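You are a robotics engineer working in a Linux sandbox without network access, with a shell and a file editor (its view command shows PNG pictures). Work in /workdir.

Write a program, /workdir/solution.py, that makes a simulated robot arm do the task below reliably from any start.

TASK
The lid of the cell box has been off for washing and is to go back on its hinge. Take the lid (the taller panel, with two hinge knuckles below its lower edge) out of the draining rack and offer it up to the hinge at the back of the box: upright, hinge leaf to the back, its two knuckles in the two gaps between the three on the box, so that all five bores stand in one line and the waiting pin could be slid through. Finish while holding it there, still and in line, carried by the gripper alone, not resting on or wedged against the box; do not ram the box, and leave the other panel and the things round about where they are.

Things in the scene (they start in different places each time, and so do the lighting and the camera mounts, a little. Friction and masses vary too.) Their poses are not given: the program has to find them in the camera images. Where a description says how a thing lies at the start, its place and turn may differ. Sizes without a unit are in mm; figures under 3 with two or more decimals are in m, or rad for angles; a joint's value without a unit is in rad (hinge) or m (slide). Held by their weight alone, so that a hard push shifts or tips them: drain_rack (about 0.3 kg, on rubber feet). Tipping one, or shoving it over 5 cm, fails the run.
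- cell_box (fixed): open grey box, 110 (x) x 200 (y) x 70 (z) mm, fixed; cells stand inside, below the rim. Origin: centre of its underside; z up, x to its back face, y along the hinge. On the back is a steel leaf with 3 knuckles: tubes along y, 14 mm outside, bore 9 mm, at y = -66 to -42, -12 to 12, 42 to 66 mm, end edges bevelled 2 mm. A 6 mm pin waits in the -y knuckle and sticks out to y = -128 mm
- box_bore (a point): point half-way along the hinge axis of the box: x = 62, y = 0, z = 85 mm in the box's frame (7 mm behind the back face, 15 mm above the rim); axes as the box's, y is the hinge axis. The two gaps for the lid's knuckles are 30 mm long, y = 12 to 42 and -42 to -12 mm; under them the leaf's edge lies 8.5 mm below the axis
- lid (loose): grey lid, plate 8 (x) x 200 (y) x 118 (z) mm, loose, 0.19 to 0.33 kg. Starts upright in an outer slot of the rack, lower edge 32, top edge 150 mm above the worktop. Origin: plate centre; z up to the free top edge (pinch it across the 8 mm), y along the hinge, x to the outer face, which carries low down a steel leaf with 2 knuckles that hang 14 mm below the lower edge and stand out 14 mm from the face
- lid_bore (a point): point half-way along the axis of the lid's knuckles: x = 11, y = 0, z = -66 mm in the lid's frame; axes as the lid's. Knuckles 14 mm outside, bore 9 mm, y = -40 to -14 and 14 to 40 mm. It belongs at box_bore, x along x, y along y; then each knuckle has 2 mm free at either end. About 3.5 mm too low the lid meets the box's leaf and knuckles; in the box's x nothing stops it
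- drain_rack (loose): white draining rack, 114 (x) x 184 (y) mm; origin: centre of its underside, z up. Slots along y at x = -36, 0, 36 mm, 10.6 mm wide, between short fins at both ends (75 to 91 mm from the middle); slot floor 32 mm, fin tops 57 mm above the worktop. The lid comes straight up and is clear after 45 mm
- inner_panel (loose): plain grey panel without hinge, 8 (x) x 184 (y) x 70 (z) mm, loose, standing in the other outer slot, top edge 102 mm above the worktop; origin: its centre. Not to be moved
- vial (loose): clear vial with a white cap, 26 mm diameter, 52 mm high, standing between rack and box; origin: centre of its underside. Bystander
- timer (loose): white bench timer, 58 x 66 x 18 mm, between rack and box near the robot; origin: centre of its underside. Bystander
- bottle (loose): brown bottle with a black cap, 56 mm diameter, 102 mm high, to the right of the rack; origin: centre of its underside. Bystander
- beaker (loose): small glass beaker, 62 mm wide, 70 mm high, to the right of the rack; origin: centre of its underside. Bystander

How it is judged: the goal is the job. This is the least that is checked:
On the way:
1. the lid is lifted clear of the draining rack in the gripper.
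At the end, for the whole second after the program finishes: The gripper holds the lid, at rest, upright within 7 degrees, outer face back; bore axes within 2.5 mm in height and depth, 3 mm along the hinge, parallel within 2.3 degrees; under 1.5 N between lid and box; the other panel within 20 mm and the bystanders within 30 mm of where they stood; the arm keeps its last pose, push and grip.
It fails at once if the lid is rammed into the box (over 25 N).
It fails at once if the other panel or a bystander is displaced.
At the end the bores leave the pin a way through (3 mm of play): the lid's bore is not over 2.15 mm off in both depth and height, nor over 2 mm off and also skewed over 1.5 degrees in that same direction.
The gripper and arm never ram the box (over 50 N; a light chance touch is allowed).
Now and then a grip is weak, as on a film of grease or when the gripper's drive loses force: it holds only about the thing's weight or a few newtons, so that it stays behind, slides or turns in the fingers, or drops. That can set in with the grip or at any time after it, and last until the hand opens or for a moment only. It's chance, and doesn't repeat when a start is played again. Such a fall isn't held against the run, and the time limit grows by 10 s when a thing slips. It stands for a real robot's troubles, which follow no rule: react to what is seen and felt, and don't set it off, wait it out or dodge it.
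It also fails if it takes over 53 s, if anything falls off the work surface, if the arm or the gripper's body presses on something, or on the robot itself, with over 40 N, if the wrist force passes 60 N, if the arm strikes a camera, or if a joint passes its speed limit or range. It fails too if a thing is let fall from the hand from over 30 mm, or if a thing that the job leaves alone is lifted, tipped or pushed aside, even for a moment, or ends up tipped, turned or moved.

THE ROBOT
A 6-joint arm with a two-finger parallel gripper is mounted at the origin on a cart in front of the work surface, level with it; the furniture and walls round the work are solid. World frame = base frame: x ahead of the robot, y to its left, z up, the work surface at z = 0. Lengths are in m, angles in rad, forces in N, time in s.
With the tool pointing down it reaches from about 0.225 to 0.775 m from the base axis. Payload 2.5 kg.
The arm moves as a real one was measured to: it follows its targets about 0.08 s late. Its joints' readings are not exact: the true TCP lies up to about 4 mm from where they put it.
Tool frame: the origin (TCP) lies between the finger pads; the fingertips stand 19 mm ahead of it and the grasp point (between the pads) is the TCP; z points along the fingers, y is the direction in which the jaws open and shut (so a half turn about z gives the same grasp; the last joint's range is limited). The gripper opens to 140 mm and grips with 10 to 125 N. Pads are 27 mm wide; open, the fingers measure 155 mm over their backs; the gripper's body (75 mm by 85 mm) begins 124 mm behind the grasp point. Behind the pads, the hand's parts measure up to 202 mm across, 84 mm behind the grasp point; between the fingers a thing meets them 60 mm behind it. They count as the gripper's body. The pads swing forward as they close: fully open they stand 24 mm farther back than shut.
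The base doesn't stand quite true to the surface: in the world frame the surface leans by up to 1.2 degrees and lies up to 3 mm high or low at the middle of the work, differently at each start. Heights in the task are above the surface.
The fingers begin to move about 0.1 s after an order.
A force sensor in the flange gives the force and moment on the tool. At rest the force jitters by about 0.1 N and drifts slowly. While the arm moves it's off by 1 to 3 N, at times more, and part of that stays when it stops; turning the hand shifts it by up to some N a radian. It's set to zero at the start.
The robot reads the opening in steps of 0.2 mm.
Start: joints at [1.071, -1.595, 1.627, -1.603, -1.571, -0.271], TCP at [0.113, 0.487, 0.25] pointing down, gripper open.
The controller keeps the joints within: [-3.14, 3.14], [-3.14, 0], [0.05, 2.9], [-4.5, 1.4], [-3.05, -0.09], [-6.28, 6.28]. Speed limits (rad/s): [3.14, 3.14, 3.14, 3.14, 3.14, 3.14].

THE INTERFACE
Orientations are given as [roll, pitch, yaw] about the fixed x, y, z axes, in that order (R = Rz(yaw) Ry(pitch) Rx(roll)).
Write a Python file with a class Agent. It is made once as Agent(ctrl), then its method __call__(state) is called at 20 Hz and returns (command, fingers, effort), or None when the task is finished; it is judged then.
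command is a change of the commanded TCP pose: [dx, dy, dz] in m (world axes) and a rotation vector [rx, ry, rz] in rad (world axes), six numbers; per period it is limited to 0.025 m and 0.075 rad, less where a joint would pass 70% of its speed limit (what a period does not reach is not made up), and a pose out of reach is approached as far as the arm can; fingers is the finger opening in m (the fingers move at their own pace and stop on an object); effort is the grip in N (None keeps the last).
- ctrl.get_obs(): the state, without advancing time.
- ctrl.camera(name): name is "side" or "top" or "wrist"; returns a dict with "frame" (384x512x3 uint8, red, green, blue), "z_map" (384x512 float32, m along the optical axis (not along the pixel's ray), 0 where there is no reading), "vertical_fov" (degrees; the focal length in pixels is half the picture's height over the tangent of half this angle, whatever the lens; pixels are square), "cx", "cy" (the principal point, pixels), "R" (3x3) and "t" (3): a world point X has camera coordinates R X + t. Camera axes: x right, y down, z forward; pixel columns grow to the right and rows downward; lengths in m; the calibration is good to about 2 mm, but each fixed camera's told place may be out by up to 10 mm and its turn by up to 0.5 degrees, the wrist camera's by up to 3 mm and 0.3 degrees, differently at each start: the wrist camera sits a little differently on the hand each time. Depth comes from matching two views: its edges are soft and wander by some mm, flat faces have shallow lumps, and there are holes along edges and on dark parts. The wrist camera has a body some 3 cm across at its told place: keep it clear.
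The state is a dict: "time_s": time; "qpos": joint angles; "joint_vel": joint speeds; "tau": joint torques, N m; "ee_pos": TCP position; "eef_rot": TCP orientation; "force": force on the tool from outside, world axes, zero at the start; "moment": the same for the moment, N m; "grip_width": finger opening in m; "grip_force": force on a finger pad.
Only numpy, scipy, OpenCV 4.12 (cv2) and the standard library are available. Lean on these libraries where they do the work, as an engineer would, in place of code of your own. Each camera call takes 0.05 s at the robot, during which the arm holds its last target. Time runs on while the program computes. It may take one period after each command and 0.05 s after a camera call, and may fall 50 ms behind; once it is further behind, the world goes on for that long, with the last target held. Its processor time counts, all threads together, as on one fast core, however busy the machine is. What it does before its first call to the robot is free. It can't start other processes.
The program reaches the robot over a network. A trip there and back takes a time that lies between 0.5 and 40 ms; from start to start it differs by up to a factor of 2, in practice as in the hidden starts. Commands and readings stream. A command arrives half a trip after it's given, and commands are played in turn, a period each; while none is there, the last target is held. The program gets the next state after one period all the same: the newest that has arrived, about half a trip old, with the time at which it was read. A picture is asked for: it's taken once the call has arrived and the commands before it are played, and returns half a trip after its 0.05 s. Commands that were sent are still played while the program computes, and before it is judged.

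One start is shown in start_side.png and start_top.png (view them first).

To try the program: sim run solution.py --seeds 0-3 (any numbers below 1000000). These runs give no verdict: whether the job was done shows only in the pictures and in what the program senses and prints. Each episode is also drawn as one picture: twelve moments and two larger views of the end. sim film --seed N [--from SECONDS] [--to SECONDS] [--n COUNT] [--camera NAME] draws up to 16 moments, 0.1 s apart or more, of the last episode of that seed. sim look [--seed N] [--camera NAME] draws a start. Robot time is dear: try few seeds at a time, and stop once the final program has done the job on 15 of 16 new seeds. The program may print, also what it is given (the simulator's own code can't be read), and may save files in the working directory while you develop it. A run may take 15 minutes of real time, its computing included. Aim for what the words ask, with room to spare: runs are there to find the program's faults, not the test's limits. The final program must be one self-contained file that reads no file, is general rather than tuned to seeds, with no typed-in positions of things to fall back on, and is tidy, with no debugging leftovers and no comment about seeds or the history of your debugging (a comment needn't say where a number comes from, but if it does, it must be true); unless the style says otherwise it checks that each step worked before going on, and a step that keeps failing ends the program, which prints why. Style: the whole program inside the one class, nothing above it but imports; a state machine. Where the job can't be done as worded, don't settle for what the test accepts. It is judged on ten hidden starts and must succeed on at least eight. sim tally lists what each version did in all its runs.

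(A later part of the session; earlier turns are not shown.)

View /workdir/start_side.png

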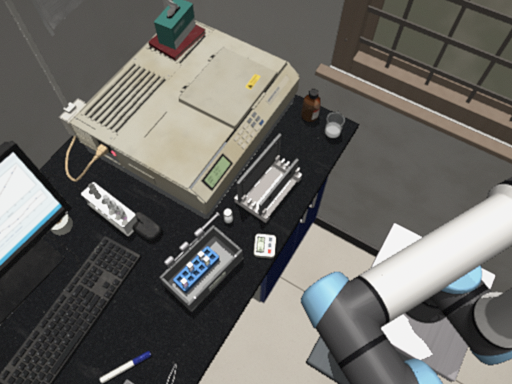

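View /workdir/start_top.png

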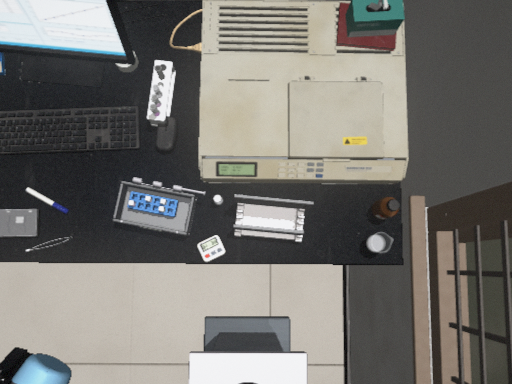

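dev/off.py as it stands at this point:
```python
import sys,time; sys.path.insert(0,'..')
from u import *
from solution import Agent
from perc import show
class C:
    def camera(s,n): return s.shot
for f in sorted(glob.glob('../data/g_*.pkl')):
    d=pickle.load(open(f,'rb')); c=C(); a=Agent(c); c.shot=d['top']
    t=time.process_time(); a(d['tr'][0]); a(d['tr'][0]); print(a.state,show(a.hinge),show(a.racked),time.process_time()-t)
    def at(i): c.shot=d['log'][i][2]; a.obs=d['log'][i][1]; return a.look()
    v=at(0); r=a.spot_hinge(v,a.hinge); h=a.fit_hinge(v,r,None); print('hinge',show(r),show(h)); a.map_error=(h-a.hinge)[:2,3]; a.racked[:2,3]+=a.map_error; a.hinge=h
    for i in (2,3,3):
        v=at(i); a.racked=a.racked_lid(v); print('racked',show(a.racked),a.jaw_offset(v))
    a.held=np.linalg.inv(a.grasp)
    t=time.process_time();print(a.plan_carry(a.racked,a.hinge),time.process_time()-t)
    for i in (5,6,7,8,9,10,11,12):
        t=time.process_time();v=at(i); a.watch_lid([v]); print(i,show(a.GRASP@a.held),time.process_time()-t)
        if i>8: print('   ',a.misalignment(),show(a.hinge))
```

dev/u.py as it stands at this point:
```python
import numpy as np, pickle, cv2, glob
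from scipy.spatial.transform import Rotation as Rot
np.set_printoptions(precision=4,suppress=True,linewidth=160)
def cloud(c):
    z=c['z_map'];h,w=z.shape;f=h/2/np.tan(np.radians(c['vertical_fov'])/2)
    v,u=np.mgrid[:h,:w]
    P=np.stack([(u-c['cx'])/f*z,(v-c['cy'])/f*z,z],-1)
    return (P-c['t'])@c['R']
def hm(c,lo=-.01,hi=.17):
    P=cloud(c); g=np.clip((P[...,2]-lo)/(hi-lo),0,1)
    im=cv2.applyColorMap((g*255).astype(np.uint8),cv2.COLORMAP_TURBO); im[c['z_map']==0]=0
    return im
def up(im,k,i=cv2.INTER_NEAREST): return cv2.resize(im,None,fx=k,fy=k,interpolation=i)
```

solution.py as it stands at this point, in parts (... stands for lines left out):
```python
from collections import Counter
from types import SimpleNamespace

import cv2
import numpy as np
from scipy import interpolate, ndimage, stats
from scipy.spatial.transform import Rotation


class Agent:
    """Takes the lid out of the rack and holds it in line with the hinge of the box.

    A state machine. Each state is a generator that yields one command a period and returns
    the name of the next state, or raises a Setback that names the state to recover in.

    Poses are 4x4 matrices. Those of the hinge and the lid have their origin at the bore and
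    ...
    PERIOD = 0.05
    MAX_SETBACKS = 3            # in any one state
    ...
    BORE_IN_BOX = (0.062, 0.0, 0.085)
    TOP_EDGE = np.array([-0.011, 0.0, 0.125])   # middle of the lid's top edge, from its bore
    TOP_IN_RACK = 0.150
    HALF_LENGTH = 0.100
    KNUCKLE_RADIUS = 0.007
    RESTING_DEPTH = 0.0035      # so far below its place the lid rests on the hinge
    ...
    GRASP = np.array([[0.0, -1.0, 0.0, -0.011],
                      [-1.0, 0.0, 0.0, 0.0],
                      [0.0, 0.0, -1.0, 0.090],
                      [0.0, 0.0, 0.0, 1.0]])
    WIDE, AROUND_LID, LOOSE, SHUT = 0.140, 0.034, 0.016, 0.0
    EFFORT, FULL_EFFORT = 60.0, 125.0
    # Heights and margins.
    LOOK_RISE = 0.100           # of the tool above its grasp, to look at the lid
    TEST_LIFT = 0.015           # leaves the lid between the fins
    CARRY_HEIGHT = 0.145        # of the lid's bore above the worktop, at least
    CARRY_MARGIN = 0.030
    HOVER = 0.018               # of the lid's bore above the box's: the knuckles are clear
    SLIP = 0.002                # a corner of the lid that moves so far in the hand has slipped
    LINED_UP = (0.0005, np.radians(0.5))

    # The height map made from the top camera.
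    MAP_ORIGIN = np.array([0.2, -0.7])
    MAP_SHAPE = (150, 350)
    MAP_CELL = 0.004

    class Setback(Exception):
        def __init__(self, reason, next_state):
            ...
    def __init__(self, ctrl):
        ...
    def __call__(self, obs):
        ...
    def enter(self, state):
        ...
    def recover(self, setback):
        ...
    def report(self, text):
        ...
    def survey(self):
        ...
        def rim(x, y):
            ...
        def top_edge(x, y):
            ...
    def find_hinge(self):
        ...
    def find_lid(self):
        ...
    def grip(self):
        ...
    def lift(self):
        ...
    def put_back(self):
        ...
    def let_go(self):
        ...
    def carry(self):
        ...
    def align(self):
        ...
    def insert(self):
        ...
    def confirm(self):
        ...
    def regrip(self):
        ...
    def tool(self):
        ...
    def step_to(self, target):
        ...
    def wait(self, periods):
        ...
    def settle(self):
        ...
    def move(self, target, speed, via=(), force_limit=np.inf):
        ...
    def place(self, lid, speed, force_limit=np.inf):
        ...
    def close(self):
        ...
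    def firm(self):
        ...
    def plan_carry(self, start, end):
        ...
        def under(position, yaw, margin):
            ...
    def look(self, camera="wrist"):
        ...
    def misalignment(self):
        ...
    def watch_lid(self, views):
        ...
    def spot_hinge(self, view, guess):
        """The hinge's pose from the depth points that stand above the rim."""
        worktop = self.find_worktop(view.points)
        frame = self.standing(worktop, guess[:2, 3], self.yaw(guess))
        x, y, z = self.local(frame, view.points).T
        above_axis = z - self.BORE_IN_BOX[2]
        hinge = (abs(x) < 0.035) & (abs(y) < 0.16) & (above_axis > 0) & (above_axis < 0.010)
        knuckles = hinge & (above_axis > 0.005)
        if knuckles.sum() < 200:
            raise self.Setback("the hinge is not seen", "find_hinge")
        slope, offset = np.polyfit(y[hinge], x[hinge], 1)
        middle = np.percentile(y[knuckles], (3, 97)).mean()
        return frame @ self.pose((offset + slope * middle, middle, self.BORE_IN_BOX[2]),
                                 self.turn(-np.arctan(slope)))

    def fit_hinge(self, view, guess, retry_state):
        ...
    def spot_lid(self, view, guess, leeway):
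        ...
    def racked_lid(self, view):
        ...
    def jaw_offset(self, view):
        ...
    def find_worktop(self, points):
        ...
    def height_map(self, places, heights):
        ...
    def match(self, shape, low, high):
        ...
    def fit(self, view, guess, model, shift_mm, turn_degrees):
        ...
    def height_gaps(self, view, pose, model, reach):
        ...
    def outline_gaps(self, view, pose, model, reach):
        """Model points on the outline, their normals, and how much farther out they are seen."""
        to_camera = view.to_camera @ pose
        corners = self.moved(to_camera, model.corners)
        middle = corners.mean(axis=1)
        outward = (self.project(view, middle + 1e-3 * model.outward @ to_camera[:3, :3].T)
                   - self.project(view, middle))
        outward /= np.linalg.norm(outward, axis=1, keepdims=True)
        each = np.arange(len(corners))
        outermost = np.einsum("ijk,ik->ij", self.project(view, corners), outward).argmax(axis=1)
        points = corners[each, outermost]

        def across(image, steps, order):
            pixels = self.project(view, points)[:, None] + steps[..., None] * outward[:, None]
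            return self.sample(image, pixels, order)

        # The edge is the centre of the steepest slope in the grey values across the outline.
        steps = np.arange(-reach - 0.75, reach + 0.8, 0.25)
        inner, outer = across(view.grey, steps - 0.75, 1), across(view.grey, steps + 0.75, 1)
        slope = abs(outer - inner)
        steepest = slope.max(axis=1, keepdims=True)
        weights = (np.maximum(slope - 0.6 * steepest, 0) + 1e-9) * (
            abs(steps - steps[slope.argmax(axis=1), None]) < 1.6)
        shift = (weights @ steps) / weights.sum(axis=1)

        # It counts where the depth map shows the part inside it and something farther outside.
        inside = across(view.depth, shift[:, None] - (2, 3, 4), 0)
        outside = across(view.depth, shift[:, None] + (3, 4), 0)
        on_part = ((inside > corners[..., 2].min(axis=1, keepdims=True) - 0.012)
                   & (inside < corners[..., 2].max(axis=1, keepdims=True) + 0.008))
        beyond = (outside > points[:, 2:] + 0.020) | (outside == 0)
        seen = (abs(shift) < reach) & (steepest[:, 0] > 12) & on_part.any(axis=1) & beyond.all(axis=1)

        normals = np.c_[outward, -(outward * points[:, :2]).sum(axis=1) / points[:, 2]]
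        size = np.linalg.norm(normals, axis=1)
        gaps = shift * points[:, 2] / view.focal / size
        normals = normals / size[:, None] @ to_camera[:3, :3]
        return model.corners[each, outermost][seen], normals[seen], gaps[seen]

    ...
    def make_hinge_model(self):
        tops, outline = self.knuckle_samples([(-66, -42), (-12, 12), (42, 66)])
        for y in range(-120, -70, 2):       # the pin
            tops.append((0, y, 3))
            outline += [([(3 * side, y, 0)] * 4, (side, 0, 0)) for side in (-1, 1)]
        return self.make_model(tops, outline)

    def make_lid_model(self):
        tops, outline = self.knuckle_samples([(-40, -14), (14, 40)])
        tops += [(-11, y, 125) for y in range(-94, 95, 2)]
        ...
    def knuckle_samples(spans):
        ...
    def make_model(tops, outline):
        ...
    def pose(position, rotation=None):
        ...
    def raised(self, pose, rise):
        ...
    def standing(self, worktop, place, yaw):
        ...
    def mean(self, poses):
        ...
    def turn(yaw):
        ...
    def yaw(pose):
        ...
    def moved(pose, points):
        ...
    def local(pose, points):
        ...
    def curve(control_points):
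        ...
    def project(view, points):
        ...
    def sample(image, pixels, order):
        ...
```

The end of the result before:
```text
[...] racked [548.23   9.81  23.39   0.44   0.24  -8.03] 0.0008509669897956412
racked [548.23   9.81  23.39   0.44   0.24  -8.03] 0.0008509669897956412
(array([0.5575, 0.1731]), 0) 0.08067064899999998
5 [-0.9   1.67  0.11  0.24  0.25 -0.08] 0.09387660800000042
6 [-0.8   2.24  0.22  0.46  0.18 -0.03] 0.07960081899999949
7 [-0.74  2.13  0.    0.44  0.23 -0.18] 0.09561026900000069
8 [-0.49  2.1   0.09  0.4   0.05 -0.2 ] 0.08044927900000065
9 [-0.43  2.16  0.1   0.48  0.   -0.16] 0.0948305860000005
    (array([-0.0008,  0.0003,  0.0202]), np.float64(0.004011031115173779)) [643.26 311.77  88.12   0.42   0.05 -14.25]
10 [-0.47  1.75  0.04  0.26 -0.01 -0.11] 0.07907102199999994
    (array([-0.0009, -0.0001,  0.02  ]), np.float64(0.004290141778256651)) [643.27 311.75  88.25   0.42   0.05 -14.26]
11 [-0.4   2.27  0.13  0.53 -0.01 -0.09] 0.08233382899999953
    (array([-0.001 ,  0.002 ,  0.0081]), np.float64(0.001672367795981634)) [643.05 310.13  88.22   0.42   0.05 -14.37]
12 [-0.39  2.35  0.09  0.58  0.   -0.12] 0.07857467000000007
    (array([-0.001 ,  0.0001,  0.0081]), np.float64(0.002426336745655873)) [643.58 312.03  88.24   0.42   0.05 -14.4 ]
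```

```bash
cd /workdir; python3 - <<'E'
s=open('solution.py').read()
def rep(a,b):
    global s
    assert s.count(a)==1,a
    s=s.replace(a,b)
rep("shift[:, None] + (3, 4), 0)","shift[:, None] + (3, 5, 7), 0)")
rep("points[:, 2:] + 0.020)","points[:, 2:] + 0.030)")
rep("""        middle = np.percentile(y[knuckles], (3, 97)).mean()
""","""        middles = np.arange(-0.040, 0.040, 0.0005)
        along = abs(y[knuckles] - middles[:, None])
        middle = middles[((along < 0.012) | (abs(along - 0.054) < 0.012)).sum(axis=1).argmax()]
""")
rep("""for side in (-1, 1)]
        return self.make_model(tops, outline)

    def make_lid""","""for side in (-1, 1)]
        outline += [([(x, -128.8, z) for z in (-3, 3)] * 2, (0, -1, 0))     # its head, as pictured
                    for x in range(-2, 3)]
        return self.make_model(tops, outline)

    def make_lid""")
rep("LINED_UP = (0.0005, np.radians(0.5))","LINED_UP = (0.0006, np.radians(0.7))")
open('solution.py','w').write(s)
E
cd dev; python3 off.py
cat > mk.py <<'E'
import sys
s=open('/workdir/solution.py').read().replace('class Agent:','class Base:')
s+='''
import pickle,time
class Rec:
    def __init__(s,c,a): s.c=c; s.a=a; s.shots=[]
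    def camera(s,n):
        r=s.c.camera(n); s.shots.append((s.a.state,s.a.obs,r)); return r
def show(T): return np.r_[T[:3,3]*1e3,np.degrees(Rotation.from_matrix(T[:3,:3]).as_euler('xyz'))].round(1).tolist()
class Dev(Base):
    def __init__(s,c):
        s.tr=[]; s.obs=None; super().__init__(Rec(c,s))
    def enter(s,n):
        if s.obs is not None and VERB: print('  %.1f -> %s'%(s.obs['time_s'],n),'F',s.obs['force'].round(1),'g %.0f'%s.obs['grip_force'], show(s.GRASP@s.held) if s.held is not None else '')
        super().enter(n)
    def misalignment(s):
        o,k=super().misalignment()
        if VERB: print('     mis',(o*1e3).round(2),round(np.degrees(k),2),'hinge',show(s.hinge))
        return o,k
    def __call__(s,o):
        s.tr.append((s.state,o)); r=super().__call__(o)
        if r is None:
            n='r_%d'%(time.time()*1000%1e9); print('saved',n, show(s.hinge), show(s.racked))
            pickle.dump(dict(tr=s.tr,shots=s.ctrl.shots),open('/workdir/data/%s.pkl'%n,'wb'))
        return r
VERB=True
Agent=Dev
'''
if len(sys.argv)>1: s+=open(sys.argv[1]).read()
open('/workdir/dev/run.py','w').write(s)
E
cat > probe.txt <<'E'
class Agent(Dev):
    def confirm(s):
        r=yield from super().confirm()
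        home=s.aim.copy()
        def meanF(n=4):
            F=[]
            for _ in range(n):
                yield np.zeros(6); F.append(s.obs['force'])
            return np.mean(F,0)
        for name,d,pre in (('-z',(0,0,-1),0),('+y',(0,1,0),0),('-y',(0,-1,0),0),('+x@-2.5',(1,0,0),-.0025),('-x@-2.5',(-1,0,0),-.0025)):
            R=s.hinge[:3,:3]; st=s.pose(R@[0,0,pre])@home
            yield from s.move(st,.02)
            F0=yield from meanF(); out=[]
            for i in range(1,70):
                yield s.step_to(s.pose(R@np.array(d)*i*1e-4)@st)
                F=(s.obs['force']-F0)@R; out.append((((s.tool()-st)[:3,3]@R@d)*1e3,-F@d))
                if np.linalg.norm(F)>4: break
            print(name,' '.join('%.1f:%.1f'%o for o in out[-22::2]))
            yield from s.move(st,.02)
        yield from s.move(home,.02)
        s.misalignment()
        return None
E
python3 mk.py probe.txt; cd ..; sim run dev/run.py --seeds 3-5
```

```text
find_hinge [599.42 385.65  85.85   0.55   0.98  15.  ] [ 477.32 -112.95   25.72    0.39    1.06    6.  ] 1.044591711
hinge [604.9  371.24  83.05  -0.11   0.95  15.37] [605.14 372.37  82.91  -0.11   0.95  15.41]
racked [ 480.43 -139.32   25.36   -0.32    1.22    4.8 ] -0.0016545486061594374
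racked [ 480.25 -138.66   25.15   -0.1     1.23    4.77] -0.001627738411014705
racked [ 480.25 -138.66   25.15   -0.1     1.23    4.77] -0.001627738411014705
(array([0.5038, 0.1263]), 0) 0.08001570100000022
5 [ 0.79  0.76  0.14 -0.1   0.52 -0.04] 0.09334453600000003
6 [ 0.64  0.91  0.09  0.01  0.58 -0.05] 0.08058739899999967
7 [ 0.55  0.84  0.07 -0.11  0.61  0.16] 0.09441255899999978
8 [ 0.86  0.7   0.05 -0.14  0.58  0.31] 0.07948613800000004
9 [ 0.79  1.08  0.07 -0.04  0.67  0.34] 0.06629055500000014
    (array([-0.0002, -0.0018,  0.0197]), np.float64(0.006395247113396302)) [605.1  372.44  82.92  -0.11   0.95  15.41]
10 [ 0.81  0.9  -0.18 -0.11  0.65  0.34] 0.07916960100000026
    (array([-0.0002, -0.002 ,  0.0195]), np.float64(0.006356230869634573)) [605.09 372.49  82.87  -0.12   0.95  15.4 ]
11 [ 0.83  0.93 -0.05 -0.06  0.66  0.35] 0.08202907899999978
    (array([ 0.0002, -0.002 ,  0.0078]), np.float64(0.004638380052227898)) [604.98 372.43  82.74  -0.11   0.95  15.51]
12 [ 0.81  0.93  0.07 -0.08  0.66  0.36] 0.07977033199999983
    (array([ 0.0002, -0.002 ,  0.0079]), np.float64(0.004634451988646734)) [604.96 372.44  82.79  -0.11   0.95  15.52]
find_hinge [653.08 312.32  99.06   1.13  -0.23 -15.  ] [556.69   4.35  32.64   1.08  -0.4   -6.  ] 0.990695541
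hinge [642.92 311.28  88.52   0.42   0.05 -14.35] [643.15 312.45  88.29   0.42   0.05 -14.12]
racked [547.95   9.72  23.55   0.45   0.22  -8.07] 0.0006659795706267617
racked [548.5    9.86  23.41   0.45   0.22  -8.05] 0.0008509669897956412
racked [548.5    9.87  23.41   0.46   0.22  -8.05] 0.0008509669897956412
(array([0.5576, 0.1731]), 0) 0.09525525599999973
5 [-0.38  1.92  0.11  0.35  0.1  -0.27] 0.06645276500000019
6 [-0.75  2.23  0.2   0.47  0.23 -0.14] 0.0916950949999995
7 [-0.71  2.16  0.02  0.47  0.26 -0.26] 0.07939987999999953
8 [-0.48  2.1   0.1   0.4   0.06 -0.23] 0.08076890199999998
9 [-0.41  2.17  0.12  0.51  0.02 -0.2 ] 0.07811900699999974
    (array([-0.0008,  0.0001,  0.0203]), np.float64(0.005338167905049336)) [643.32 311.99  88.06   0.42   0.05 -14.22]
10 [-0.45  1.74  0.03  0.26  0.01 -0.15] 0.0802713620000004
    (array([-0.0009, -0.0004,  0.0201]), np.float64(0.0052084476975014825)) [643.34 312.02  88.14   0.42   0.05 -14.23]
11 [-0.38  2.23  0.12  0.52  0.02 -0.16] 0.07937954000000058
    (array([-0.001 , -0.0001,  0.0081]), np.float64(0.002970040489837896)) [643.57 312.12  88.28   0.42   0.05 -14.33]
12 [-0.38  2.33  0.13  0.56  0.02 -0.16] 0.09223877400000013
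    (array([-0.001 , -0.    ,  0.0081]), np.float64(0.00322270926876928)) [643.59 312.11  88.21   0.42   0.05 -14.34]
seed 3: ran (35.53 s, 0.66 s of it while the program computed)
  peaks (forces smoothed over 0.04 s; joint_speed as a share of its limit): {'wrist_N': 6.75, 'joint_speed': 0.33}
  printed:
      0.1 -> find_hinge F [ 0.1 -0.1  0.3] g 0 
      4.2 -> find_lid F [-2.4 -2.6 -0.2] g 0 
      7.7 -> grip F [-2.4 -2.9 -0.8] g 0 
      9.5 -> lift F [-3.1 -2.3  1.4] g 59 [-0.2, 0.0, 0.0, 0.0, 0.0, 0.0]
      11.7 -> carry F [-2.8 -2.7 -4.3] g 58 [0.3, 0.5, 0.0, 0.2, -0.2, 0.0]
      14.8 -> align F [-2.8 -3.1 -4.2] g 58 [0.3, 0.2, 0.0, 0.0, -0.1, -0.0]
         mis [-0.42  0.15 18.14] 0.22 hinge [520.0, 345.7, 84.6, -0.0, -1.3, 2.5]
      15.9 -> insert F [-1.4 -3.  -3.3] g 58 [0.4, 0.4, 0.1, 0.1, -0.2, -0.0]
      18.1 -> confirm F [-1.8 -2.5 -3.4] g 58 [0.4, 0.4, 0.1, 0.1, -0.2, -0.0]
         mis [ 0.2  -0.1   0.01] 0.15 hinge [519.7, 345.8, 84.6, -0.0, -1.3, 2.7]
         mis [ 0.23  0.36 -0.01] 0.31 hinge [519.7, 345.8, 84.7, -0.0, -1.3, 2.6]
    18.5 s, confirm: bores in line, off by [ 0.2  0.4 -0. ] mm and 0.3 degrees
    -z 1.5:0.1 1.7:0.3 1.9:0.1 2.1:-0.2 2.3:-0.1 2.5:-0.1 2.7:0.1 2.9:-0.0 3.1:0.7 3.3:1.6 3.4:3.2
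    +y 2.2:-0.2 2.4:0.6 2.5:0.6 2.7:0.8 2.8:1.6 2.9:1.9 3.1:2.6 3.2:2.8 3.3:3.2 3.4:3.3 3.6:3.8
    -y 2.0:-0.4 2.1:0.1 2.3:0.2 2.4:0.6 2.5:0.8 2.7:1.2 2.8:2.1 2.9:2.4 3.1:2.5 3.2:3.0 3.3:3.3
    +x@-2.5 0.0:0.5 0.2:0.2 0.3:0.0 0.5:0.3 0.7:0.5 0.9:0.7 1.0:1.5 1.2:1.6 1.3:2.4
    -x@-2.5 1.5:0.8 1.6:1.1 1.8:1.1 1.9:1.0 2.1:1.1 2.2:1.7 2.4:1.8 2.5:1.9 2.7:2.4 2.8:2.8 3.0:3.1
         mis [0.26 0.08 0.09] 0.17 hinge [519.8, 345.7, 84.5, -0.0, -1.3, 2.7]
      34.1 -> None F [-2.  -2.9 -3.9] g 59 [0.4, 0.5, 0.1, 0.2, -0.2, -0.0]
    saved r_220749555 [519.8, 345.7, 84.5, -0.0, -1.3, 2.7] [520.0, -195.9, 21.6, 0.3, -0.9, -14.9]
seed 4: ran (39.88 s, 0.54 s of it while the program computed)
  peaks (forces smoothed over 0.04 s; joint_speed as a share of its limit): {'wrist_N': 6.1, 'joint_speed': 0.32}
  printed:
      0.1 -> find_hinge F [-0.   0.  -0.1] g 0 
      4.2 -> find_lid F [6.6 5.4 0.1] g 0 
      7.1 -> grip F [7.  5.  0.3] g 0 
      8.9 -> lift F [6.7 6.  1.2] g 59 [-0.1, 0.0, 0.0, 0.0, 0.0, 0.0]
    9.7 s, lift: the lid slipped by 12.4 mm
    9.7 s, lift: the grip is weak; going to put_back
      9.7 -> put_back F [ 7.   4.8 -2.4] g 62 [-0.4, 0.2, -12.4, -0.0, 0.2, 0.0]
      10.2 -> let_go F [5.  7.5 5.4] g 123 [-0.7, 0.0, -12.7, -0.0, 0.4, 0.0]
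      11.7 -> find_lid F [ 7.   5.8 -0.5] g 0 [-0.7, 0.0, -12.7, -0.0, 0.4, 0.0]
      12.7 -> grip F [6.8 5.8 0.2] g 0 [-0.7, 0.0, -12.7, -0.0, 0.4, 0.0]
      14.5 -> lift F [6.8 5.7 1.9] g 58 [-0.1, 0.0, 0.0, 0.0, 0.0, 0.0]
      16.7 -> carry F [ 6.9  5.9 -2.3] g 58 [-0.3, -0.2, 0.1, -0.2, 0.1, -0.0]
      19.2 -> align F [ 6.7  4.9 -2.5] g 58 [-0.1, 0.1, -0.1, -0.1, 0.1, 0.1]
         mis [ 0.11  0.12 18.4 ] 0.2 hinge [595.1, 290.1, 83.2, -0.5, 0.7, -0.6]
      20.3 -> insert F [ 6.6  5.6 -2.2] g 58 [0.1, 0.3, 0.1, -0.0, 0.0, 0.0]
      22.6 -> confirm F [ 6.8  6.1 -1.8] g 58 [0.1, 0.3, 0.1, -0.0, 0.0, 0.0]
         mis [-0.03  0.2  -0.15] 0.15 hinge [595.1, 290.0, 83.3, -0.5, 0.7, -0.6]
         mis [-0.06  0.24 -0.05] 0.16 hinge [595.1, 290.0, 83.3, -0.5, 0.7, -0.6]
    23.0 s, confirm: bores in line, off by [-0.1  0.2 -0.1] mm and 0.2 degrees
    -z 1.7:0.1 1.9:0.2 2.1:-0.3 2.4:-0.1 2.5:-0.2 2.7:-0.1 2.9:-0.2 3.1:0.3 3.3:0.5 3.4:1.8 3.5:3.0
    +y 1.9:0.3 2.1:0.5 2.3:0.7 2.5:1.1 2.6:1.5 2.7:2.1 2.9:2.5 3.0:2.9 3.1:3.2 3.2:3.9 3.4:3.9
    -y 1.8:0.1 2.0:0.3 2.2:0.6 2.3:0.7 2.5:1.2 2.6:1.9 2.7:1.9 2.8:2.5 3.0:2.8 3.1:3.2 3.2:3.7
    +x@-2.5 0.2:-0.0 0.4:0.1 0.5:-0.2 0.7:-0.1 0.9:0.0 1.1:0.4 1.2:0.8 1.4:1.4 1.5:2.0 1.7:2.6 1.8:3.1
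    -x@-2.5 1.0:1.1 1.2:1.2 1.3:1.6 1.5:2.1 1.6:2.0 1.8:2.4 1.9:2.6 2.1:2.6 2.2:3.0 2.4:3.3 2.5:3.4
         mis [ 0.07 -0.06 -0.14] 0.12 hinge [595.1, 290.0, 83.3, -0.5, 0.7, -0.6]
      38.5 -> None F [ 6.9  5.1 -2.8] g 59 [0.1, 0.1, -0.0, -0.1, -0.0, 0.1]
    saved r_220768032 [595.1, 290.0, 83.3, -0.5, 0.7, -0.6] [490.6, -119.2, 25.8, -0.4, 0.9, -2.6]
seed 5: ran (35.59 s, 0.69 s of it while the program computed)
  peaks (forces smoothed over 0.04 s; joint_speed as a share of its limit): {'wrist_N': 4.77, 'joint_speed': 0.34}
  printed:
      0.1 -> find_hinge F [-0.3 -0.   0.2] g 0 
      4.5 -> find_lid F [ 2.3 -6.3  0.2] g 0 
      7.9 -> grip F [ 2.4 -6.9  0. ] g 0 
      9.7 -> lift F [ 2.8 -6.2  1.9] g 58 [-1.0, 0.0, 0.0, 0.0, 0.0, 0.0]
      11.9 -> carry F [ 2.  -6.9 -2.8] g 58 [-1.1, 0.0, -0.4, -0.1, 0.3, -0.3]
      15.0 -> align F [ 2.4 -6.4 -1.5] g 58 [-1.0, -0.0, -0.5, -0.1, 0.2, -0.2]
         mis [-2.200e-01  1.000e-02  1.812e+01] 0.13 hinge [529.7, 330.8, 88.5, 0.6, 0.1, -7.6]
      16.1 -> insert F [ 2.4 -6.3 -1.9] g 58 [-1.0, 0.4, -0.2, 0.0, 0.2, -0.3]
      18.3 -> confirm F [ 2.8 -6.9 -2.7] g 58 [-1.0, 0.4, -0.2, 0.0, 0.2, -0.3]
         mis [ 0.06 -0.11 -0.04] 0.14 hinge [529.7, 330.7, 88.5, 0.6, 0.1, -7.5]
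         mis [ 0.08 -0.18 -0.07] 0.17 hinge [529.7, 330.7, 88.5, 0.6, 0.1, -7.5]
    18.8 s, confirm: bores in line, off by [ 0.1 -0.2 -0.1] mm and 0.2 degrees
    -z 1.7:0.5 1.9:0.2 2.1:0.2 2.3:0.6 2.5:0.5 2.7:0.7 2.9:0.5 3.1:1.1 3.3:1.3 3.5:2.0 3.6:3.4
    +y 1.4:0.1 1.6:0.4 1.8:0.7 2.0:0.6 2.2:1.2 2.3:2.1 2.4:2.4 2.6:2.7 2.7:2.9 2.9:3.2 3.0:3.7
    -y 1.7:0.3 1.9:0.4 2.1:0.5 2.3:0.7 2.5:1.2 2.6:1.4 2.7:2.1 2.9:2.4 3.0:2.7 3.2:3.2 3.3:3.7
    +x@-2.5 0.0:-0.2 0.2:-0.1 0.4:0.2 0.5:-0.4 0.7:0.1 0.9:0.4 1.1:0.6 1.2:1.6 1.4:2.4 1.5:2.8 1.6:3.1
    -x@-2.5 1.7:0.7 1.8:0.9 2.0:1.2 2.2:1.3 2.3:1.5 2.4:1.8 2.6:2.5 2.7:2.3 2.9:3.0 3.0:3.1 3.2:3.2
         mis [-0.04  0.21  0.01] 0.12 hinge [529.8, 330.6, 88.5, 0.6, 0.1, -7.6]
      34.2 -> None F [ 2.8 -6.2 -2.1] g 59 [-1.0, 0.4, -0.3, 0.1, 0.2, -0.3]
    saved r_220751868 [529.8, 330.6, 88.5, 0.6, 0.1, -7.6] [521.5, -211.1, 19.5, 0.7, 0.5, -8.9]
seed 3 drawn, picture: /workdir/pics/film_13_3.png
seed 4 drawn, picture: /workdir/pics/film_13_4.png
seed 5 drawn, picture: /workdir/pics/film_13_5.png
3 run
```

```bash
cd /workdir/dev; cat > tr.py <<'E'
from u import *
import sys
d=pickle.load(open('../data/%s.pkl'%sys.argv[1],'rb')); a,b=map(float,sys.argv[2:4])
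for s,o in d['tr']:
    if a<=o['time_s']<=b: print('%.2f %-9s'%(o['time_s'],s),(o['ee_pos']*1e3).round(1),o['force'].round(1),o['moment'].round(2),'%.1f %.0f'%(o['grip_width']*1e3,o['grip_force']))
E
python3 tr.py r_220768032 8.3 11.0; python3 tr.py r_220749555 9.0 14.9 | awk 'NR%2'
```

View /workdir/pics/film_13_4.png

```text
8.34 grip      [ 480.6 -118.   116.2] [ 6.4  5.8 -0.1] [ 0.19 -0.21 -0.1 ] 34.0 0
8.39 grip      [ 480.6 -118.   115.9] [6.8 6.2 0. ] [ 0.19 -0.21 -0.1 ] 34.0 0
8.44 grip      [ 480.6 -118.   115.9] [6.9 6.3 0.4] [ 0.19 -0.22 -0.11] 34.0 0
8.49 grip      [ 480.7 -118.   115.9] [6.8 6.1 0.6] [ 0.19 -0.22 -0.1 ] 34.0 0
8.54 grip      [ 480.7 -118.   115.9] [6.8 6.  0.4] [ 0.2  -0.22 -0.11] 34.0 0
8.59 grip      [ 480.7 -118.   115.9] [6.9 5.8 0. ] [ 0.2  -0.22 -0.12] 34.0 0
8.64 grip      [ 480.7 -118.   115.9] [7.1 5.7 0.2] [ 0.19 -0.22 -0.11] 26.0 0
8.69 grip      [ 480.7 -118.   115.9] [7.1 6.  0.2] [ 0.19 -0.22 -0.1 ] 13.8 0
8.74 grip      [ 480.8 -118.1  116.1] [6.5 6.  0.9] [ 0.26 -0.11 -0.16] 7.1 58
8.79 grip      [ 480.7 -118.1  116. ] [6.7 5.7 1.8] [ 0.25 -0.17 -0.15] 7.1 58
8.84 grip      [ 480.7 -118.1  116. ] [6.7 5.7 1.6] [ 0.24 -0.18 -0.16] 7.1 58
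8.89 grip      [ 480.7 -118.1  116. ] [6.3 5.8 1.8] [ 0.25 -0.18 -0.16] 7.1 58
8.94 grip      [ 480.7 -118.1  116. ] [6.7 6.  1.2] [ 0.22 -0.23 -0.15] 7.1 59
8.99 lift      [ 480.7 -118.1  116. ] [ 7.   5.6 -0.8] [ 0.1  -0.31 -0.11] 7.6 24
9.04 lift      [ 480.6 -118.   116.1] [ 6.9  5.5 -1. ] [ 0.15 -0.38 -0.12] 7.8 9
9.09 lift      [ 480.6 -118.   116.5] [ 7.3  5.4 -0.7] [ 0.17 -0.36 -0.12] 7.8 8
9.14 lift      [ 480.6 -118.   117.4] [ 7.7  5.2 -0.3] [ 0.19 -0.38 -0.11] 7.8 8
9.19 lift      [ 480.7 -118.   118.8] [ 6.7  5.7 -0.7] [ 0.19 -0.36 -0.11] 7.8 7
9.24 lift      [ 480.7 -118.   120.4] [ 7.8  5.4 -0.6] [ 0.17 -0.34 -0.11] 7.8 7
9.29 lift      [ 480.7 -117.9  122.2] [ 7.1  5.2 -0.9] [ 0.16 -0.33 -0.11] 7.8 7
9.34 lift      [ 480.7 -118.   124.1] [ 7.   5.1 -0.3] [ 0.16 -0.31 -0.1 ] 7.8 6
9.39 lift      [ 480.8 -118.   126. ] [ 7.1  5.5 -0.4] [ 0.18 -0.3  -0.12] 7.8 6
9.44 lift      [ 480.8 -118.   127.7] [ 7.2  5.6 -0.1] [ 0.17 -0.27 -0.11] 7.8 6
9.49 lift      [ 480.8 -118.   129.1] [ 6.7  5.6 -1.7] [ 0.17 -0.15 -0.1 ] 6.4 62
9.54 lift      [ 480.7 -117.9  129.9] [ 6.4  5.4 -1.6] [ 0.16 -0.2  -0.1 ] 6.4 62
9.59 lift      [ 480.7 -117.9  130.4] [ 6.5  5.  -2. ] [ 0.16 -0.22 -0.1 ] 6.4 62
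9.64 lift      [ 480.7 -117.9  130.6] [ 7.  5. -2.] [ 0.15 -0.23 -0.1 ] 6.4 62
9.69 lift      [ 480.7 -117.9  130.6] [ 7.3  5.  -2.2] [ 0.16 -0.22 -0.11] 6.4 62
9.74 lift      [ 480.7 -117.9  130.6] [ 7.   4.8 -2.4] [ 0.16 -0.22 -0.1 ] 6.4 62
9.85 put_back  [ 480.7 -117.9  130.6] [ 7.   4.8 -2.5] [ 0.15 -0.22 -0.11] 5.1 122
9.90 put_back  [ 480.7 -117.9  130.5] [ 6.6  4.8 -2.3] [ 0.16 -0.23 -0.1 ] 5.1 122
9.95 put_back  [ 480.7 -118.   130.1] [ 7.   4.7 -2.4] [ 0.18 -0.23 -0.1 ] 5.1 122
10.00 put_back  [ 480.8 -118.   129.5] [ 6.8  4.9 -2.4] [ 0.16 -0.23 -0.1 ] 5.1 122
10.05 put_back  [ 480.7 -118.1  128.8] [ 5.9  5.4 -2.6] [ 0.17 -0.2  -0.1 ] 5.1 122
10.10 put_back  [ 480.9 -118.2  128.7] [5.5 7.7 5.5] [ 0.78  0.4  -0.1 ] 5.1 123
10.15 put_back  [ 480.9 -118.2  128.7] [4.8 7.5 5.5] [ 0.81  0.52 -0.1 ] 5.1 123
10.20 put_back  [ 480.9 -118.1  128.7] [5.  7.7 5.4] [ 0.81  0.53 -0.11] 5.1 123
10.25 put_back  [ 480.9 -118.2  128.7] [5.  7.5 5.4] [ 0.8   0.54 -0.1 ] 5.1 123
10.36 let_go    [ 480.9 -118.2  128.7] [5.2 7.3 5.1] [ 0.79  0.54 -0.1 ] 5.1 123
10.41 let_go    [ 480.9 -118.2  128.7] [4.7 7.5 5.1] [ 0.8   0.54 -0.1 ] 5.1 123
10.46 let_go    [ 480.9 -118.2  128.5] [ 6.6  5.6 -0.1] [ 0.19 -0.22 -0.1 ] 12.9 0
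10.51 let_go    [ 480.9 -118.2  128.5] [6.5 5.6 0.2] [ 0.17 -0.22 -0.11] 25.3 0
10.56 let_go    [ 480.9 -118.3  128.5] [ 7.   5.5 -0.1] [ 0.18 -0.2  -0.1 ] 33.6 0
10.61 let_go    [ 480.9 -118.3  128.5] [6.8 5.8 0.4] [ 0.18 -0.21 -0.09] 34.0 0
10.66 let_go    [ 480.9 -118.3  128.4] [6.8 5.6 0.2] [ 0.18 -0.21 -0.11] 34.0 0
10.71 let_go    [ 480.9 -118.3  128.4] [6.7 5.7 0.2] [ 0.19 -0.21 -0.1 ] 34.0 0
10.76 let_go    [ 480.9 -118.2  128.5] [ 6.7  5.6 -0. ] [ 0.18 -0.21 -0.09] 34.0 0
10.81 let_go    [ 480.8 -118.2  128.9] [ 6.7  5.1 -0.7] [ 0.18 -0.2  -0.1 ] 34.0 0
10.86 let_go    [ 480.8 -118.2  130.4] [ 6.7  5.7 -0.8] [ 0.2 -0.2 -0.1] 34.0 0
10.91 let_go    [ 480.8 -118.1  133.2] [ 6.3  5.8 -0.7] [ 0.2 -0.2 -0.1] 34.0 0
10.96 let_go    [ 480.9 -118.1  137.4] [ 7.5  5.5 -0.7] [ 0.17 -0.22 -0.1 ] 34.0 0
9.02 grip      [ 508.1 -193.2  111.4] [-2.4 -2.5 -0.7] [-0.02  0.08 -0.02] 34.0 0
9.12 grip      [ 508.1 -193.2  111.5] [-2.3 -2.5 -0.7] [-0.02  0.09 -0.  ] 34.0 0
9.22 grip      [ 508.1 -193.2  111.5] [-2.7 -2.3 -0.7] [-0.03  0.07 -0.01] 13.8 0
9.32 grip      [ 508.2 -193.2  111.6] [-3.  -2.5  1.2] [ 0.03  0.26 -0.01] 6.9 59
9.42 grip      [ 508.2 -193.2  111.6] [-3.2 -2.3  1.3] [ 0.03  0.26 -0.02] 6.9 59
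9.52 lift      [ 508.2 -193.2  111.6] [-3.  -2.3  0.6] [ 0.03  0.23 -0.02] 6.9 58
9.62 lift      [ 507.9 -193.1  111.9] [-2.6 -2.6 -4. ] [-0.01  0.1  -0.01] 6.9 58
9.72 lift      [ 507.9 -193.   114. ] [-2.3 -2.8 -3.8] [-0.03  0.09  0.  ] 6.9 58
9.82 lift      [ 507.8 -193.1  117.5] [-1.9 -2.5 -3.9] [-0.02  0.08  0.  ] 6.9 58
9.92 lift      [ 507.8 -193.   121.3] [-2.4 -2.6 -3.5] [-0.03  0.08 -0.01] 6.9 58
10.02 lift      [ 507.8 -193.1  124.3] [-2.2 -2.  -3.6] [-0.02  0.08 -0.01] 6.9 58
10.12 lift      [ 507.8 -193.1  125.9] [-2.5 -2.4 -3.9] [-0.03  0.08 -0.  ] 6.9 58
10.22 lift      [ 507.7 -193.1  126.1] [-2.3 -2.6 -3.9] [-0.02  0.08 -0.01] 6.9 58
10.38 lift      [ 507.7 -193.   126.1] [-2.3 -2.7 -4.2] [-0.05  0.08 -0.  ] 6.9 58
10.47 lift      [ 507.6 -193.   127.3] [-3.  -2.9 -4.9] [-0.03  0.09 -0.  ] 6.9 58
10.57 lift      [ 507.5 -193.   131.9] [-2.6 -2.2 -5. ] [-0.03  0.09 -0.01] 6.9 58
10.68 lift      [ 507.4 -193.   140. ] [-2.8 -2.9 -5.4] [-0.03  0.07 -0.01] 6.9 58
10.78 lift      [ 507.3 -193.   151. ] [-2.8 -2.3 -5.3] [-0.03  0.08  0.  ] 6.9 58
10.88 lift      [ 507.2 -193.1  164.1] [-2.2 -2.8 -4.3] [-0.03  0.08  0.  ] 6.9 58
10.97 lift      [ 507.  -193.1  178.2] [-1.7 -2.6 -4.2] [-0.03  0.08 -0.01] 6.9 58
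11.07 lift      [ 506.8 -193.2  192.4] [-2.3 -1.9 -4.8] [-0.02  0.07 -0.01] 6.9 58
11.18 lift      [ 506.7 -193.2  205.6] [-2.3 -2.1 -4. ] [-0.02  0.09 -0.02] 6.9 58
11.28 lift      [ 506.5 -193.3  216.8] [-2.5 -2.3 -4.3] [-0.02  0.08 -0.01] 6.9 58
11.38 lift      [ 506.4 -193.3  225.1] [-2.1 -2.1 -3. ] [-0.04  0.1  -0.02] 6.9 58
11.47 lift      [ 506.4 -193.3  230. ] [-3.  -2.3 -4. ] [-0.02  0.09 -0.01] 6.9 58
11.57 lift      [ 506.3 -193.3  231.4] [-2.9 -2.4 -4.1] [-0.01  0.08 -0.01] 6.9 58
11.68 lift      [ 506.3 -193.3  231.4] [-2.8 -2.7 -4.3] [-0.02  0.1  -0.02] 6.9 58
11.83 carry     [ 506.3 -192.9  231.4] [-2.8 -3.2 -4.5] [-0.11  0.1  -0.02] 6.9 58
11.93 carry     [ 506.4 -190.6  231.4] [-1.4 -2.8 -4.1] [-0.14  0.08 -0.01] 6.9 58
12.03 carry     [ 506.6 -185.1  231.4] [-2.4 -3.4 -4.2] [-0.14  0.09 -0.01] 6.9 58
12.13 carry     [ 507.  -176.3  231.3] [-1.6 -3.  -3.7] [-0.14  0.1  -0.  ] 6.9 58
12.23 carry     [ 507.6 -164.5  231.4] [-2.4 -4.3 -3.3] [-0.13  0.09 -0.01] 6.9 58
12.33 carry     [ 508.3 -149.8  231.4] [-2.1 -4.  -3.3] [-0.13  0.08 -0.  ] 6.9 58
12.43 carry     [ 509.1 -132.4  231.4] [-2.6 -3.  -4.5] [-0.13  0.09 -0.01] 6.9 58
12.53 carry     [ 510.  -112.4  231.4] [-2.3 -3.9 -3.1] [-0.11  0.09 -0.01] 6.9 58
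12.63 carry     [510.9 -90.1 231.4] [-1.7 -3.7 -3.5] [-0.12  0.09 -0.01] 6.9 58
12.73 carry     [512.  -65.9 231.5] [-1.7 -2.4 -4. ] [-0.09  0.08 -0.01] 6.9 58
12.83 carry     [513.  -39.9 231.5] [-2.7 -4.  -4. ] [-0.08  0.09 -0.01] 6.9 58
12.93 carry     [513.9 -12.5 231.5] [-1.2 -1.6 -4.1] [-0.07  0.08 -0.01] 6.9 58
13.03 carry     [514.7  16.  231.6] [-1.7 -3.1 -3.3] [-0.05  0.07 -0.01] 6.9 58
13.13 carry     [515.2  45.2 231.7] [-2.2 -3.1 -3. ] [-0.04  0.08 -0.02] 6.9 58
13.23 carry     [515.4  74.7 231.8] [-3.2 -4.1 -3.9] [-0.03  0.07 -0.02] 6.9 58
13.33 carry     [515.1 104.3 232. ] [-3.  -3.5 -2.7] [-0.01  0.08 -0.01] 6.9 58
13.43 carry     [514.5 133.6 232.2] [-1.5 -3.5 -3.1] [-0.    0.08 -0.  ] 6.9 58
13.53 carry     [513.6 162.1 232.5] [-3.1 -3.5 -5.6] [ 0.01  0.07 -0.  ] 6.9 58
13.63 carry     [512.5 189.6 232.7] [-2.1 -3.1 -3.9] [ 0.02  0.07 -0.01] 6.9 58
13.73 carry     [511.4 215.6 233. ] [-2.6 -3.9 -4. ] [ 0.03  0.09 -0.01] 6.9 58
13.83 carry     [510.3 240.  233.2] [-1.  -3.1 -3.6] [ 0.04  0.08 -0.01] 6.9 58
13.93 carry     [509.2 262.4 233.5] [-2.8 -2.4 -3.6] [ 0.05  0.08 -0.01] 6.9 58
14.03 carry     [508.2 282.6 233.7] [-3.6 -1.7 -3.4] [ 0.07  0.09 -0.01] 6.9 58
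14.13 carry     [507.4 300.2 233.8] [-3.4 -2.  -3.6] [ 0.06  0.08 -0.02] 6.9 58
14.23 carry     [506.6 315.1 234. ] [-2.  -3.  -4.5] [ 0.07  0.1  -0.01] 6.9 58
14.33 carry     [506.  327.1 234.1] [-1.5 -2.3 -3.3] [ 0.06  0.07 -0.01] 6.9 58
14.43 carry     [505.5 336.  234.2] [-1.4 -2.2 -3.6] [ 0.07  0.08 -0.02] 6.9 58
14.53 carry     [505.3 341.8 234.3] [-2.5 -2.  -3.7] [ 0.08  0.09 -0.01] 6.9 58
14.63 carry     [505.1 344.4 234.3] [-2.8 -2.7 -4.1] [ 0.05  0.07 -0.03] 6.9 58
14.73 carry     [505.1 344.7 234.3] [-2.8 -2.7 -4. ] [-0.02  0.09 -0.01] 6.9 58
14.90 align     [505.2 344.7 234.3] [-3.  -3.1 -4.2] [-0.03  0.09 -0.02] 6.9 58
```

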